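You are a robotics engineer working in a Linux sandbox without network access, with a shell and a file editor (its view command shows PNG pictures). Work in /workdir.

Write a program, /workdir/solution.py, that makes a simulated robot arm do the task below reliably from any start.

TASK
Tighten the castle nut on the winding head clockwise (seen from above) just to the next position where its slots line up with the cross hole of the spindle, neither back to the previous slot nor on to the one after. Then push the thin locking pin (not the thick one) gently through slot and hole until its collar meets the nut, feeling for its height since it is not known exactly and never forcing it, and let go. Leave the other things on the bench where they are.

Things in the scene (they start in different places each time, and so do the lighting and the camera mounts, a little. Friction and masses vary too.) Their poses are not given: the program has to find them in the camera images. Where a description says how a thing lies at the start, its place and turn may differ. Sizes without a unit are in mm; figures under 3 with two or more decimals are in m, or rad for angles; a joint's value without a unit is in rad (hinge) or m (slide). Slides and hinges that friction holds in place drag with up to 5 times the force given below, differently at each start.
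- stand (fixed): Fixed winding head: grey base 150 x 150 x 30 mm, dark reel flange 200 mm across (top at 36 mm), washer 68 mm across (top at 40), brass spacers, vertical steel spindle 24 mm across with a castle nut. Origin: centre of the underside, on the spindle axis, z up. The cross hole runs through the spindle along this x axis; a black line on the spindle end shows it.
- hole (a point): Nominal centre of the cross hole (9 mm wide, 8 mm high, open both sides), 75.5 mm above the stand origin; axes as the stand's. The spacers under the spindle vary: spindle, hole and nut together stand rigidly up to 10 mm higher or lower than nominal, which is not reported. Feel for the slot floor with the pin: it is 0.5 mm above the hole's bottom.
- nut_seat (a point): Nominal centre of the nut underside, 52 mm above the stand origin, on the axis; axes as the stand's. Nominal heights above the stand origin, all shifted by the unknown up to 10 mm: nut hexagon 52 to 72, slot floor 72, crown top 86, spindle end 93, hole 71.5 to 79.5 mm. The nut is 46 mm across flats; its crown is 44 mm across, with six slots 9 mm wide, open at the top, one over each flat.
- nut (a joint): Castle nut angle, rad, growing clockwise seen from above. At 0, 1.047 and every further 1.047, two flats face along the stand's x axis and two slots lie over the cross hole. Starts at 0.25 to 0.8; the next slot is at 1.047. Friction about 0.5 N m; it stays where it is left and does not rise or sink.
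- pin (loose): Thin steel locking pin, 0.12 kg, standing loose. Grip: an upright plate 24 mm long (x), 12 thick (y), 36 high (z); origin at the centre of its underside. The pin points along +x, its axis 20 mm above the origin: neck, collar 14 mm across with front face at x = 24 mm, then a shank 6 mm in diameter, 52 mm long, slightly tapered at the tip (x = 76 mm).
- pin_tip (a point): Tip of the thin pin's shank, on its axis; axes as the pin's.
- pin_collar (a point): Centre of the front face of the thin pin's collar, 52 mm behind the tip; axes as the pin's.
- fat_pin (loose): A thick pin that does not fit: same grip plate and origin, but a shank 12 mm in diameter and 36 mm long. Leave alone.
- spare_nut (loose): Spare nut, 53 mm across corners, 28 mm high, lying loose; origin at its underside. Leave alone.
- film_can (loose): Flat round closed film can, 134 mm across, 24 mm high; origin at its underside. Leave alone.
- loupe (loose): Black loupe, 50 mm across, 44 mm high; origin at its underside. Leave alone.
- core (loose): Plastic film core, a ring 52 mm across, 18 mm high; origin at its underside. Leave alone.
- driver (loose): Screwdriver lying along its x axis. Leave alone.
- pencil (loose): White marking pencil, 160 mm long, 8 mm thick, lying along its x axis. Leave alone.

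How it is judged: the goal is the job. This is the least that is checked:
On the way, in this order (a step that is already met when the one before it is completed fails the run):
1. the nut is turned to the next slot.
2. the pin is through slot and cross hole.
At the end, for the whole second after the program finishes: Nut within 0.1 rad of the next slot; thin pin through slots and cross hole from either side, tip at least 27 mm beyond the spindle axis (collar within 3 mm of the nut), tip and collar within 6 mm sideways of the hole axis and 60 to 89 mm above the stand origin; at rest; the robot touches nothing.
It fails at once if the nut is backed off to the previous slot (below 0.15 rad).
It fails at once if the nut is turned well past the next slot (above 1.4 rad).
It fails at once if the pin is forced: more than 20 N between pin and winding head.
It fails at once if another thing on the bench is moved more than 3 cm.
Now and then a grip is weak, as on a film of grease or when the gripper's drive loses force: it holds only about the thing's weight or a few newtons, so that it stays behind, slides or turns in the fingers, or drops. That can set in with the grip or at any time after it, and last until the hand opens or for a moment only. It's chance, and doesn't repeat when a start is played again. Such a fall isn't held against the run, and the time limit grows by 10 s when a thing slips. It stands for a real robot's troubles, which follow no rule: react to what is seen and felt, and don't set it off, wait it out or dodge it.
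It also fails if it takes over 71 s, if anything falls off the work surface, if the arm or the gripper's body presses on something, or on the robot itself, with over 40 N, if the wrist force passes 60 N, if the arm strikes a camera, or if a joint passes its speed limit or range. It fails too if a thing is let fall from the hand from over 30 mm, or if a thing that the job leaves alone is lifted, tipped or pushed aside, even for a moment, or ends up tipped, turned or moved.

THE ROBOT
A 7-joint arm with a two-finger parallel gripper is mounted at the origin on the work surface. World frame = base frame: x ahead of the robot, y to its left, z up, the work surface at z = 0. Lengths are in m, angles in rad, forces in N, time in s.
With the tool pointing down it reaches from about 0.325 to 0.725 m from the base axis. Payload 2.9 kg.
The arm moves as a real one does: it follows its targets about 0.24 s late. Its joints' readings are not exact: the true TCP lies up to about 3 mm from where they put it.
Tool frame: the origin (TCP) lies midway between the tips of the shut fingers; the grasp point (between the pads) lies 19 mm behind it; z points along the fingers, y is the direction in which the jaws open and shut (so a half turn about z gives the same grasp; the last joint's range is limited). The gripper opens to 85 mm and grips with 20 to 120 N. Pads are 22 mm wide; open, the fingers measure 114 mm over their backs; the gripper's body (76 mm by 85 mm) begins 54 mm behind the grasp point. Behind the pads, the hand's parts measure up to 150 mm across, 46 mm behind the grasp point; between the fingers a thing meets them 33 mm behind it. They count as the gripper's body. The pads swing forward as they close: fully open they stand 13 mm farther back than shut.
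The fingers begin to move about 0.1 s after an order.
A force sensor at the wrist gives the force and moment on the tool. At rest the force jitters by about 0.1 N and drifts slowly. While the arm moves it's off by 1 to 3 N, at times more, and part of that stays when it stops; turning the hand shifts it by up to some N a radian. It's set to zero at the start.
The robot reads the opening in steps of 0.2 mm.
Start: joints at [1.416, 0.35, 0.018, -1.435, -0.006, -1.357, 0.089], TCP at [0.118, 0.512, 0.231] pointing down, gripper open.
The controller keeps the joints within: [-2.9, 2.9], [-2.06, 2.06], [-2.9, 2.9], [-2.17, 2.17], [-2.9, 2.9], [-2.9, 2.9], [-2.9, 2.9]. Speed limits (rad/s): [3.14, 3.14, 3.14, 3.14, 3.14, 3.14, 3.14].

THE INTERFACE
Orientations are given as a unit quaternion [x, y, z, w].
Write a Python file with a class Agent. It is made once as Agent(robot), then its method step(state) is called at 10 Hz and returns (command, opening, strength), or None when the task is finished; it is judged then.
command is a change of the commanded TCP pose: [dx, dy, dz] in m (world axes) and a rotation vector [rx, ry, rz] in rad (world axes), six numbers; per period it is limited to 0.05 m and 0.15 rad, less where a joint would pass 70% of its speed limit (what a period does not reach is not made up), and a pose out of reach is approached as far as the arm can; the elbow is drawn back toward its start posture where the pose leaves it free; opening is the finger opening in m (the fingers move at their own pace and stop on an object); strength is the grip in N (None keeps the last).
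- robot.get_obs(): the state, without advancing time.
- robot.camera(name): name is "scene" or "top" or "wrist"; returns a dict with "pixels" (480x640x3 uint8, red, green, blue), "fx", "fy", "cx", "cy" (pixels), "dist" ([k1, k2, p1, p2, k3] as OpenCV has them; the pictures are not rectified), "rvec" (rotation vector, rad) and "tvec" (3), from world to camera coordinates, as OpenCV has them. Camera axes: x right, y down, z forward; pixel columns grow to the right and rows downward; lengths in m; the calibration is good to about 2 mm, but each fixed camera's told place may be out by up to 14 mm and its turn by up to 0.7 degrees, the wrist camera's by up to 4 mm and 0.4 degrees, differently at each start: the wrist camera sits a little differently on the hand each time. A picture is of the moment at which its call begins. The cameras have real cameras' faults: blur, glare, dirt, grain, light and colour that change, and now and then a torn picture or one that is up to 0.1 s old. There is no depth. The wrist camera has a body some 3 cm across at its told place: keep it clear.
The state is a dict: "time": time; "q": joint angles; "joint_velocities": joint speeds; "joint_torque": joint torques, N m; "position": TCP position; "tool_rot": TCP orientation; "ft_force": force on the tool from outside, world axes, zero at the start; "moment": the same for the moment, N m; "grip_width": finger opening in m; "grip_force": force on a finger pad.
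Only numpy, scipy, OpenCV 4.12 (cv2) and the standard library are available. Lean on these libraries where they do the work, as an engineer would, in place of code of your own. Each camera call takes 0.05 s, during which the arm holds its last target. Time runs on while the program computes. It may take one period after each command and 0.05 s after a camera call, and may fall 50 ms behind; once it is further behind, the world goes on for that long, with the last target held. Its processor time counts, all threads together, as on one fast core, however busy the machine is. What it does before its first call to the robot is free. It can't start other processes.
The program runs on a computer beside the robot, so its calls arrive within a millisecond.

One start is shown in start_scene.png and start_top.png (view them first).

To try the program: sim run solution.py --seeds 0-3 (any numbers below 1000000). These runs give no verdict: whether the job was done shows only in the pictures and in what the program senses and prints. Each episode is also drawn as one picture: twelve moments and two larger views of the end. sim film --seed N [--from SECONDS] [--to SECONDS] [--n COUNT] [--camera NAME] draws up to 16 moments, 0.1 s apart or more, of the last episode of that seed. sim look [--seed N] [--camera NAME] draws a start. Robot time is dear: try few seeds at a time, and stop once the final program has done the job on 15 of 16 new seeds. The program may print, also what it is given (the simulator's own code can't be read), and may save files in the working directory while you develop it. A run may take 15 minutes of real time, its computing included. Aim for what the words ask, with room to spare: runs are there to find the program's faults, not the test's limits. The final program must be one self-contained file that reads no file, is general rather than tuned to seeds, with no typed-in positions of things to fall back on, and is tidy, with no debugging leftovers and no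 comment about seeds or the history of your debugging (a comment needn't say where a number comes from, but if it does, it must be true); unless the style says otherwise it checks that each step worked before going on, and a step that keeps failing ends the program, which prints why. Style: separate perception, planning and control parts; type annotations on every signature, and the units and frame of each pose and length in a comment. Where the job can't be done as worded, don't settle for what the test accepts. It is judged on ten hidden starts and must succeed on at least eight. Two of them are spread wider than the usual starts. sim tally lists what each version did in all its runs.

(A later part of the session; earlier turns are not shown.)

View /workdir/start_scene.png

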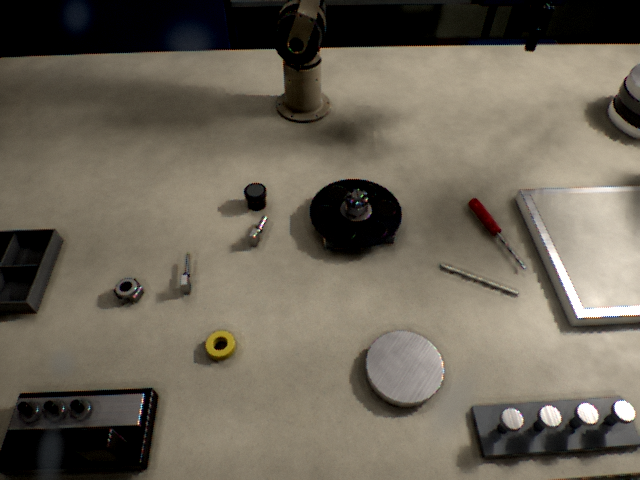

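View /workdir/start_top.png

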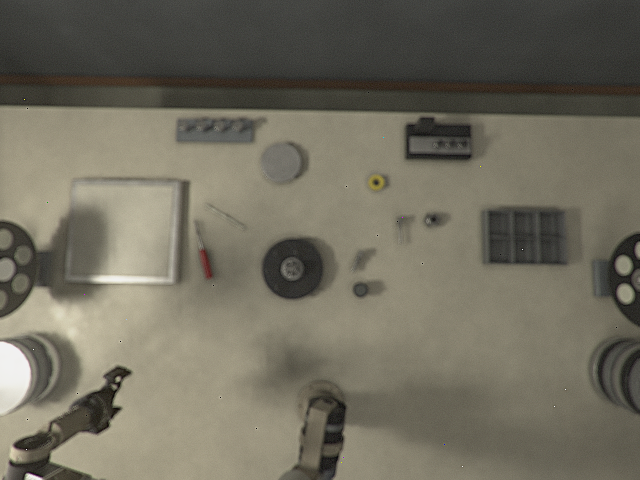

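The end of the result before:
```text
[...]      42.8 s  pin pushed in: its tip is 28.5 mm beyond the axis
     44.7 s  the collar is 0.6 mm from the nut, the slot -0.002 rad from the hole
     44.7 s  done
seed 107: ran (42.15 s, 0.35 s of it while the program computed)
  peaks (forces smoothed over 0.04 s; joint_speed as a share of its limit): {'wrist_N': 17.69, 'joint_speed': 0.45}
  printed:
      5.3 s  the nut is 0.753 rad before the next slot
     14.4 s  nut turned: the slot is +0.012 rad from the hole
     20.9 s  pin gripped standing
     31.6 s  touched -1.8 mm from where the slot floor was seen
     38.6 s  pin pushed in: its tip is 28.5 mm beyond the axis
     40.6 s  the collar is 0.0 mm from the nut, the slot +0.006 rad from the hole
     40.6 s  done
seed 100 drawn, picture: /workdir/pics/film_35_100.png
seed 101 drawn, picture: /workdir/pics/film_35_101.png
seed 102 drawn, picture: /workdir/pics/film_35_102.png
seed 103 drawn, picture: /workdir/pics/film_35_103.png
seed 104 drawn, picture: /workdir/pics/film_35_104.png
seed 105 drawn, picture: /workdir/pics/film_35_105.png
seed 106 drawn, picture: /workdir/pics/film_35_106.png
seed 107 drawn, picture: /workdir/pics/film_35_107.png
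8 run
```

```bash
cd /workdir && md5sum solution.py && sim run solution.py --seeds 108-115 2>&1 | tail -150
```

```text
6dd7bba6a31125b4e109780c3cd4e26a  solution.py
seed 108: ran (40.03 s, 0.33 s of it while the program computed)
  peaks (forces smoothed over 0.04 s; joint_speed as a share of its limit): {'wrist_N': 18.81, 'joint_speed': 0.46}
  printed:
      4.9 s  the nut is 0.749 rad before the next slot
     13.1 s  nut turned: the slot is -0.009 rad from the hole
     19.5 s  pin gripped standing
     29.4 s  touched -1.3 mm from where the slot floor was seen
     36.5 s  pin pushed in: its tip is 28.8 mm beyond the axis
     38.5 s  the collar is 0.4 mm from the nut, the slot -0.006 rad from the hole
     38.5 s  done
seed 109: ran (40.52 s, 0.32 s of it while the program computed)
  peaks (forces smoothed over 0.04 s; joint_speed as a share of its limit): {'wrist_N': 18.86, 'joint_speed': 0.45}
  printed:
      5.2 s  the nut is 0.688 rad before the next slot
     13.3 s  nut turned: the slot is -0.001 rad from the hole
     19.6 s  pin gripped standing
     29.9 s  touched -1.5 mm from where the slot floor was seen
     37.0 s  pin pushed in: its tip is 29.2 mm beyond the axis
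     39.0 s  the collar is 0.2 mm from the nut, the slot -0.007 rad from the hole
     39.0 s  done
seed 110: ran (39.32 s, 0.32 s of it while the program computed)
  peaks (forces smoothed over 0.04 s; joint_speed as a share of its limit): {'wrist_N': 20.38, 'joint_speed': 0.53}
  printed:
      5.0 s  the nut is 0.309 rad before the next slot
     12.3 s  nut turned: the slot is +0.002 rad from the hole
     18.8 s  pin gripped standing
     28.7 s  touched -0.8 mm from where the slot floor was seen
     35.8 s  pin pushed in: its tip is 29.2 mm beyond the axis
     37.8 s  the collar is 0.3 mm from the nut, the slot +0.011 rad from the hole
     37.8 s  done
seed 111: ran (44.36 s, 0.31 s of it while the program computed)
  peaks (forces smoothed over 0.04 s; joint_speed as a share of its limit): {'wrist_N': 14.56, 'joint_speed': 0.48}
  printed:
      5.5 s  the nut is 0.733 rad before the next slot
     13.8 s  nut turned: the slot is +0.002 rad from the hole
     23.8 s  pin gripped standing
     33.8 s  touched -2.6 mm from where the slot floor was seen
     40.9 s  pin pushed in: its tip is 28.4 mm beyond the axis
     42.9 s  the collar is 0.4 mm from the nut, the slot +0.001 rad from the hole
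     42.9 s  done
seed 112: ran (47.48 s, 1.28 s of it while the program computed)
  peaks (forces smoothed over 0.04 s; joint_speed as a share of its limit): {'wrist_N': 15.16, 'joint_speed': 0.55}
  printed:
      5.0 s  the nut is 0.515 rad before the next slot
     12.8 s  nut turned: the slot is +0.006 rad from the hole
     19.7 s  pin gripped standing
     20.5 s  the pin fell from the fingers
     27.8 s  pin gripped standing
     37.2 s  touched -1.2 mm from where the slot floor was seen
     44.0 s  pin pushed in: its tip is 28.6 mm beyond the axis
     46.0 s  the collar is -0.2 mm from the nut, the slot +0.011 rad from the hole
     46.0 s  done
seed 113: ran (39.89 s, 0.44 s of it while the program computed)
  peaks (forces smoothed over 0.04 s; joint_speed as a share of its limit): {'wrist_N': 20.52, 'joint_speed': 0.59}
  printed:
      4.8 s  the nut is 0.244 rad before the next slot
     12.0 s  nut turned: the slot is +0.006 rad from the hole
     19.2 s  pin gripped standing
     29.4 s  touched -0.8 mm from where the slot floor was seen
     36.4 s  pin pushed in: its tip is 28.6 mm beyond the axis
     38.4 s  the collar is 0.7 mm from the nut, the slot -0.017 rad from the hole
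     38.4 s  done
seed 114: ran (50.76 s, 1.26 s of it while the program computed)
  peaks (forces smoothed over 0.04 s; joint_speed as a share of its limit): {'wrist_N': 18.85, 'joint_speed': 0.62}
  printed:
      5.0 s  the nut is 0.438 rad before the next slot
     12.5 s  nut turned: the slot is +0.005 rad from the hole
     20.3 s  pin gripped standing
     21.2 s  the pin fell from the fingers
     29.8 s  pin gripped standing
     40.4 s  touched -1.6 mm from where the slot floor was seen
     47.4 s  pin pushed in: its tip is 28.3 mm beyond the axis
     49.3 s  the collar is 0.5 mm from the nut, the slot -0.005 rad from the hole
     49.3 s  done
seed 115: ran (40.98 s, 0.18 s of it while the program computed)
  peaks (forces smoothed over 0.04 s; joint_speed as a share of its limit): {'wrist_N': 19.23, 'joint_speed': 0.47}
  printed:
      4.8 s  the nut is 0.727 rad before the next slot
     13.3 s  nut turned: the slot is -0.003 rad from the hole
     19.9 s  pin gripped standing
     30.3 s  touched -1.3 mm from where the slot floor was seen
     37.5 s  pin pushed in: its tip is 28.6 mm beyond the axis
     39.5 s  the collar is 0.2 mm from the nut, the slot -0.004 rad from the hole
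     39.5 s  done
seed 108 drawn, picture: /workdir/pics/film_43_108.png
seed 109 drawn, picture: /workdir/pics/film_43_109.png
seed 110 drawn, picture: /workdir/pics/film_43_110.png
seed 111 drawn, picture: /workdir/pics/film_43_111.png
seed 112 drawn, picture: /workdir/pics/film_43_112.png
seed 113 drawn, picture: /workdir/pics/film_43_113.png
seed 114 drawn, picture: /workdir/pics/film_43_114.png
seed 115 drawn, picture: /workdir/pics/film_43_115.png
8 run
```

```bash
cd /workdir && cat > dev/final_mont.py <<'E'
import cv2, numpy as np
fs=[(s,f'pics/film_{35 if s<108 else 43}_{s}.png') for s in range(100,116)]
W=[];S=[]
for s,f in fs:
    im=cv2.imread(f); h=im.shape[0]
    w=cv2.resize(im[675:,:600],(480,360),interpolation=cv2.INTER_AREA); cv2.putText(w,str(s),(5,350),0,1,(0,255,255),2); W.append(w)
    a=np.hstack([im[:225,:300],im[450:675,900:]]).copy(); cv2.putText(a,str(s),(5,215),0,.8,(0,255,255),2); S.append(a)
print(im.shape)
cv2.imwrite('pics/end_wrist.png',np.vstack([np.hstack(W[i:i+4]) for i in range(0,16,4)]))
for k in (0,1):
    cv2.imwrite(f'pics/first_last_{k}.png',cv2.resize(np.vstack([np.hstack(S[i:i+2]) for i in range(8*k,8*k+8,2)]),None,fx=1.5,fy=1.5))
E
python3 dev/final_mont.py; sim tally | tail -30
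```

View /workdir/pics/end_wrist.png

```text
(1125, 1200, 3)
versions 1-5: 16 runs
version 6, dev/inj.py: 1 runs, on seeds 11; peak wrist force 14 N, highest fall 88 mm, largest shift of a thing to be left alone 0 mm
version 7, dev/inj.py: 1 runs, on seeds 12; peak wrist force 23 N, highest fall 20 mm, largest shift of a thing to be left alone 0 mm
version 8, dev/inj.py: 1 runs, on seeds 13; peak wrist force 20 N, highest fall 2 mm, largest shift of a thing to be left alone 0 mm
version 9, dev/inj.py: 1 runs, on seeds 12; peak wrist force 21 N, highest fall 20 mm, largest shift of a thing to be left alone 0 mm
version 10, dev/inj.py: 1 runs, on seeds 13; peak wrist force 20 N, highest fall 2 mm, largest shift of a thing to be left alone 0 mm
version 11, dev/inj.py: 1 runs, on seeds 14; peak wrist force 26 N, highest fall 93 mm, largest shift of a thing to be left alone 0 mm
version 12, dev/inj.py: 1 runs, on seeds 15; peak wrist force 20 N, highest fall 49 mm, largest shift of a thing to be left alone 0 mm
version 13, dev/inj.py: 1 runs, on seeds 16; peak wrist force 19 N, highest fall 10 mm, largest shift of a thing to be left alone 0 mm
version 14, dev/inj.py: 1 runs, on seeds 17; peak wrist force 14 N, highest fall 0 mm, largest shift of a thing to be left alone 0 mm
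version 15, dev/inj.py: 1 runs, on seeds 17; peak wrist force 17 N, highest fall 0 mm, largest shift of a thing to be left alone 0 mm
version 16, dev/inj.py: 1 runs, on seeds 18; peak wrist force 21 N, highest fall 2 mm, largest shift of a thing to be left alone 0 mm
version 17, solution.py as it stands: 16 runs, on seeds 100-115; peak wrist force 20 N, highest fall 1 mm, largest shift of a thing to be left alone 0 mm
```

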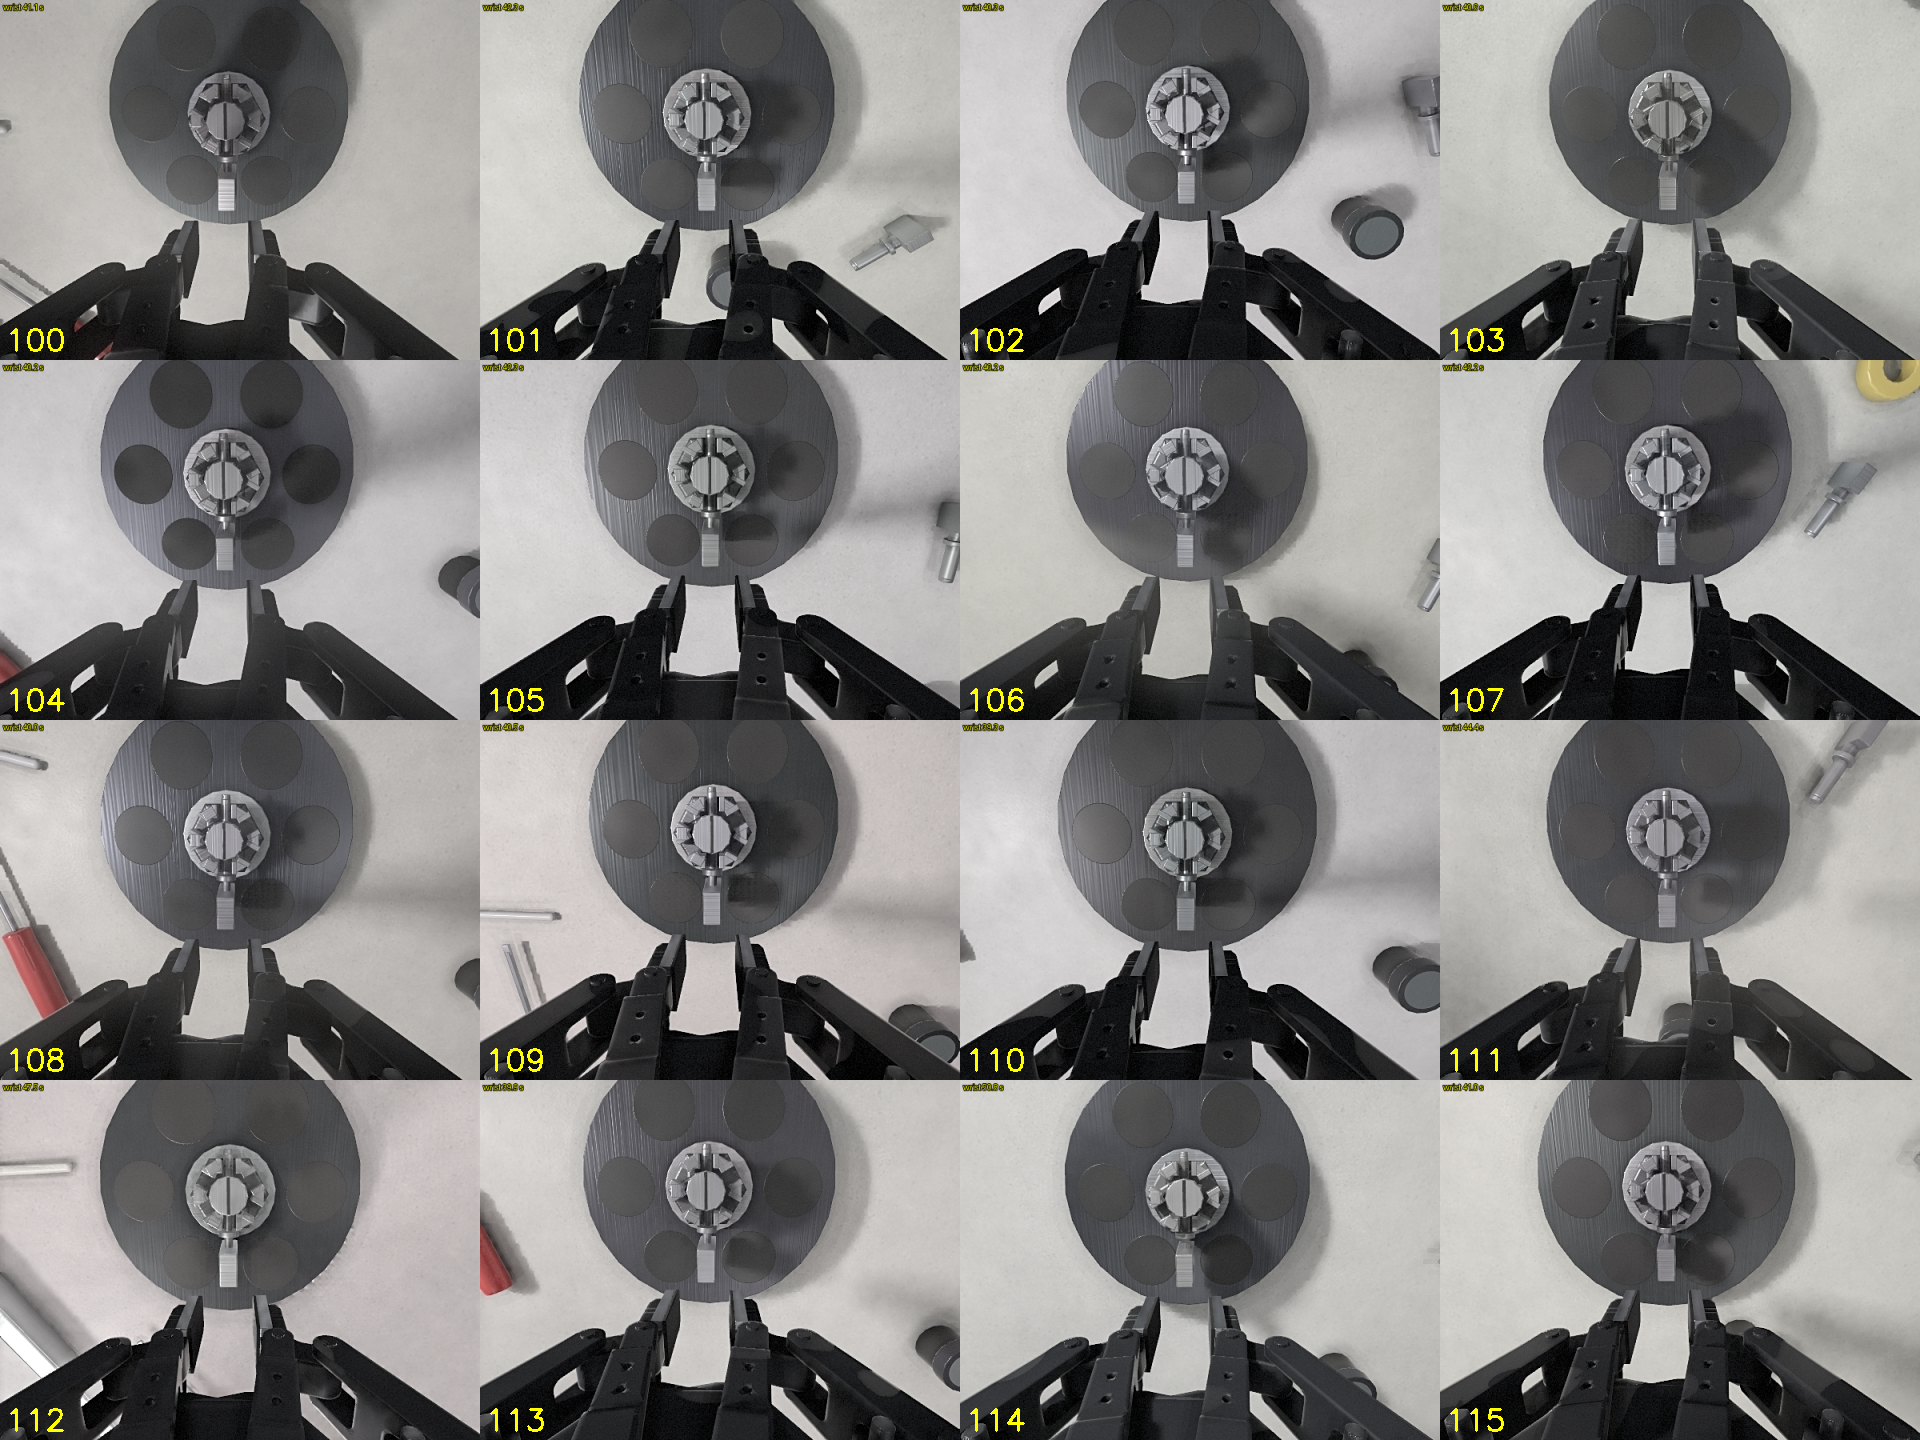

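View /workdir/pics/first_last_1.png

```bash
cd /workdir && sim film --seed 114 --from 19.5 --to 22.5 --n 8 --camera wrist; sim film --seed 112 --from 19 --to 22 --n 8 --camera wrist; grep -n -i -E "seed|debug|open\(|import " solution.py; wc -l solution.py
```

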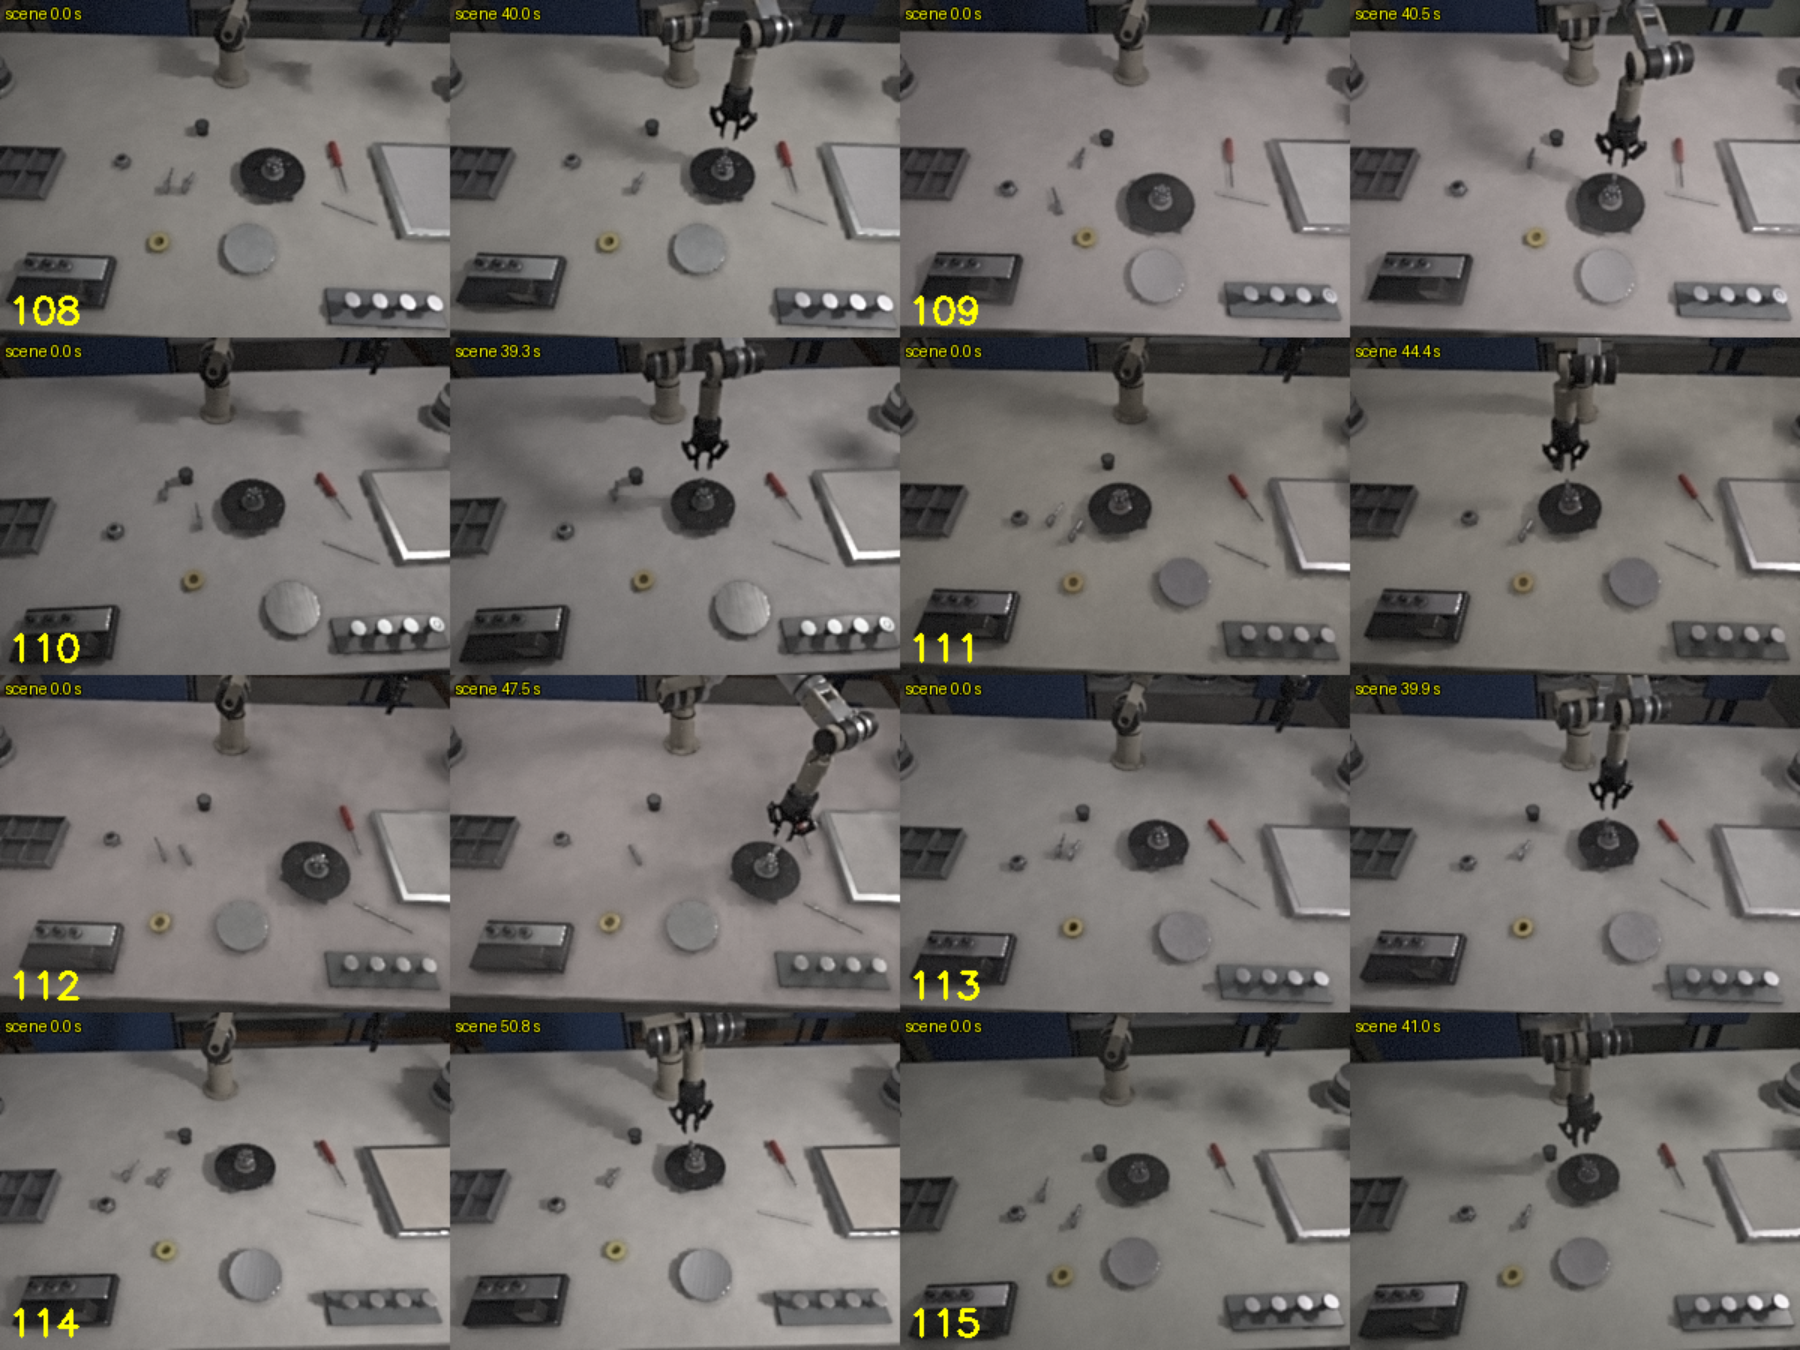

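```text
picture: /workdir/pics/part_1_114.png
picture: /workdir/pics/part_2_112.png
12:from dataclasses import dataclass, replace
13:from typing import Any, Callable, Generator, Optional, Sequence
15:import cv2
16:import numpy as np
17:from scipy.optimize import least_squares
18:from scipy.spatial.transform import Rotation
1399 solution.py
```

View /workdir/pics/part_1_114.png

View /workdir/pics/part_2_112.png

```bash
cd /workdir && sim tally --help 2>&1 | head; sim tally | head -5
```

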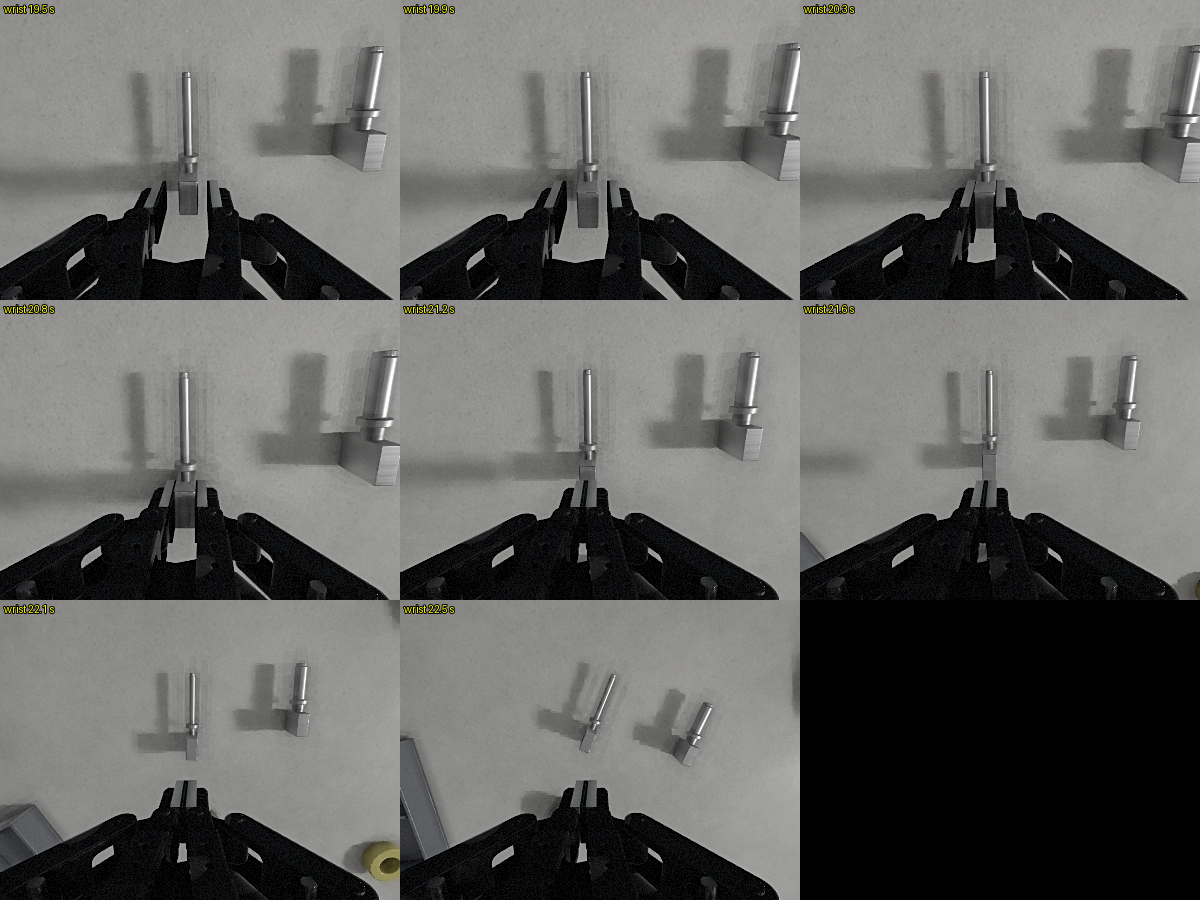

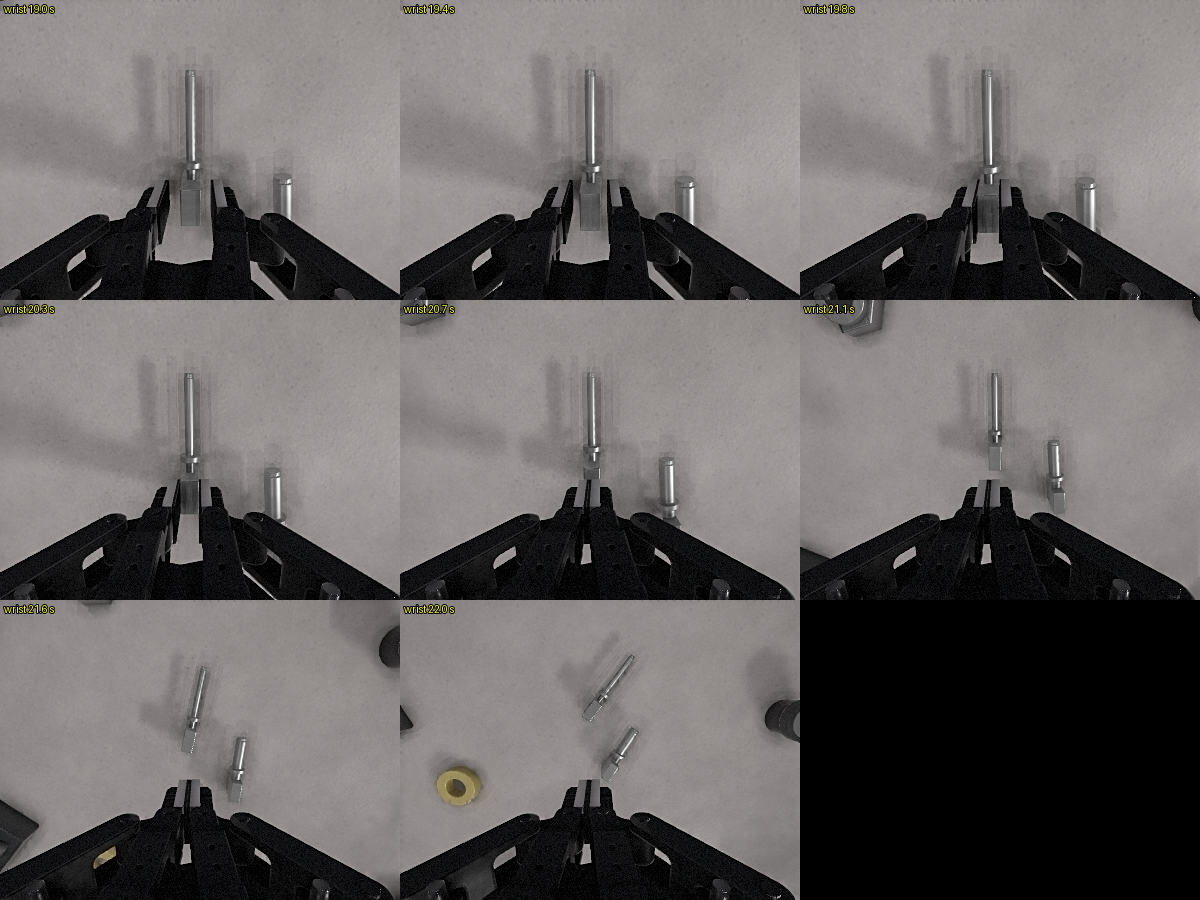

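```text
usage: sim tally [-h] [program]

positional arguments:
  program

options:
  -h, --help  show this help message and exit
versions 1-5: 16 runs
version 6, dev/inj.py: 1 runs, on seeds 11; peak wrist force 14 N, highest fall 88 mm, largest shift of a thing to be left alone 0 mm
version 7, dev/inj.py: 1 runs, on seeds 12; peak wrist force 23 N, highest fall 20 mm, largest shift of a thing to be left alone 0 mm
version 8, dev/inj.py: 1 runs, on seeds 13; peak wrist force 20 N, highest fall 2 mm, largest shift of a thing to be left alone 0 mm
version 9, dev/inj.py: 1 runs, on seeds 12; peak wrist force 21 N, highest fall 20 mm, largest shift of a thing to be left alone 0 mm
```

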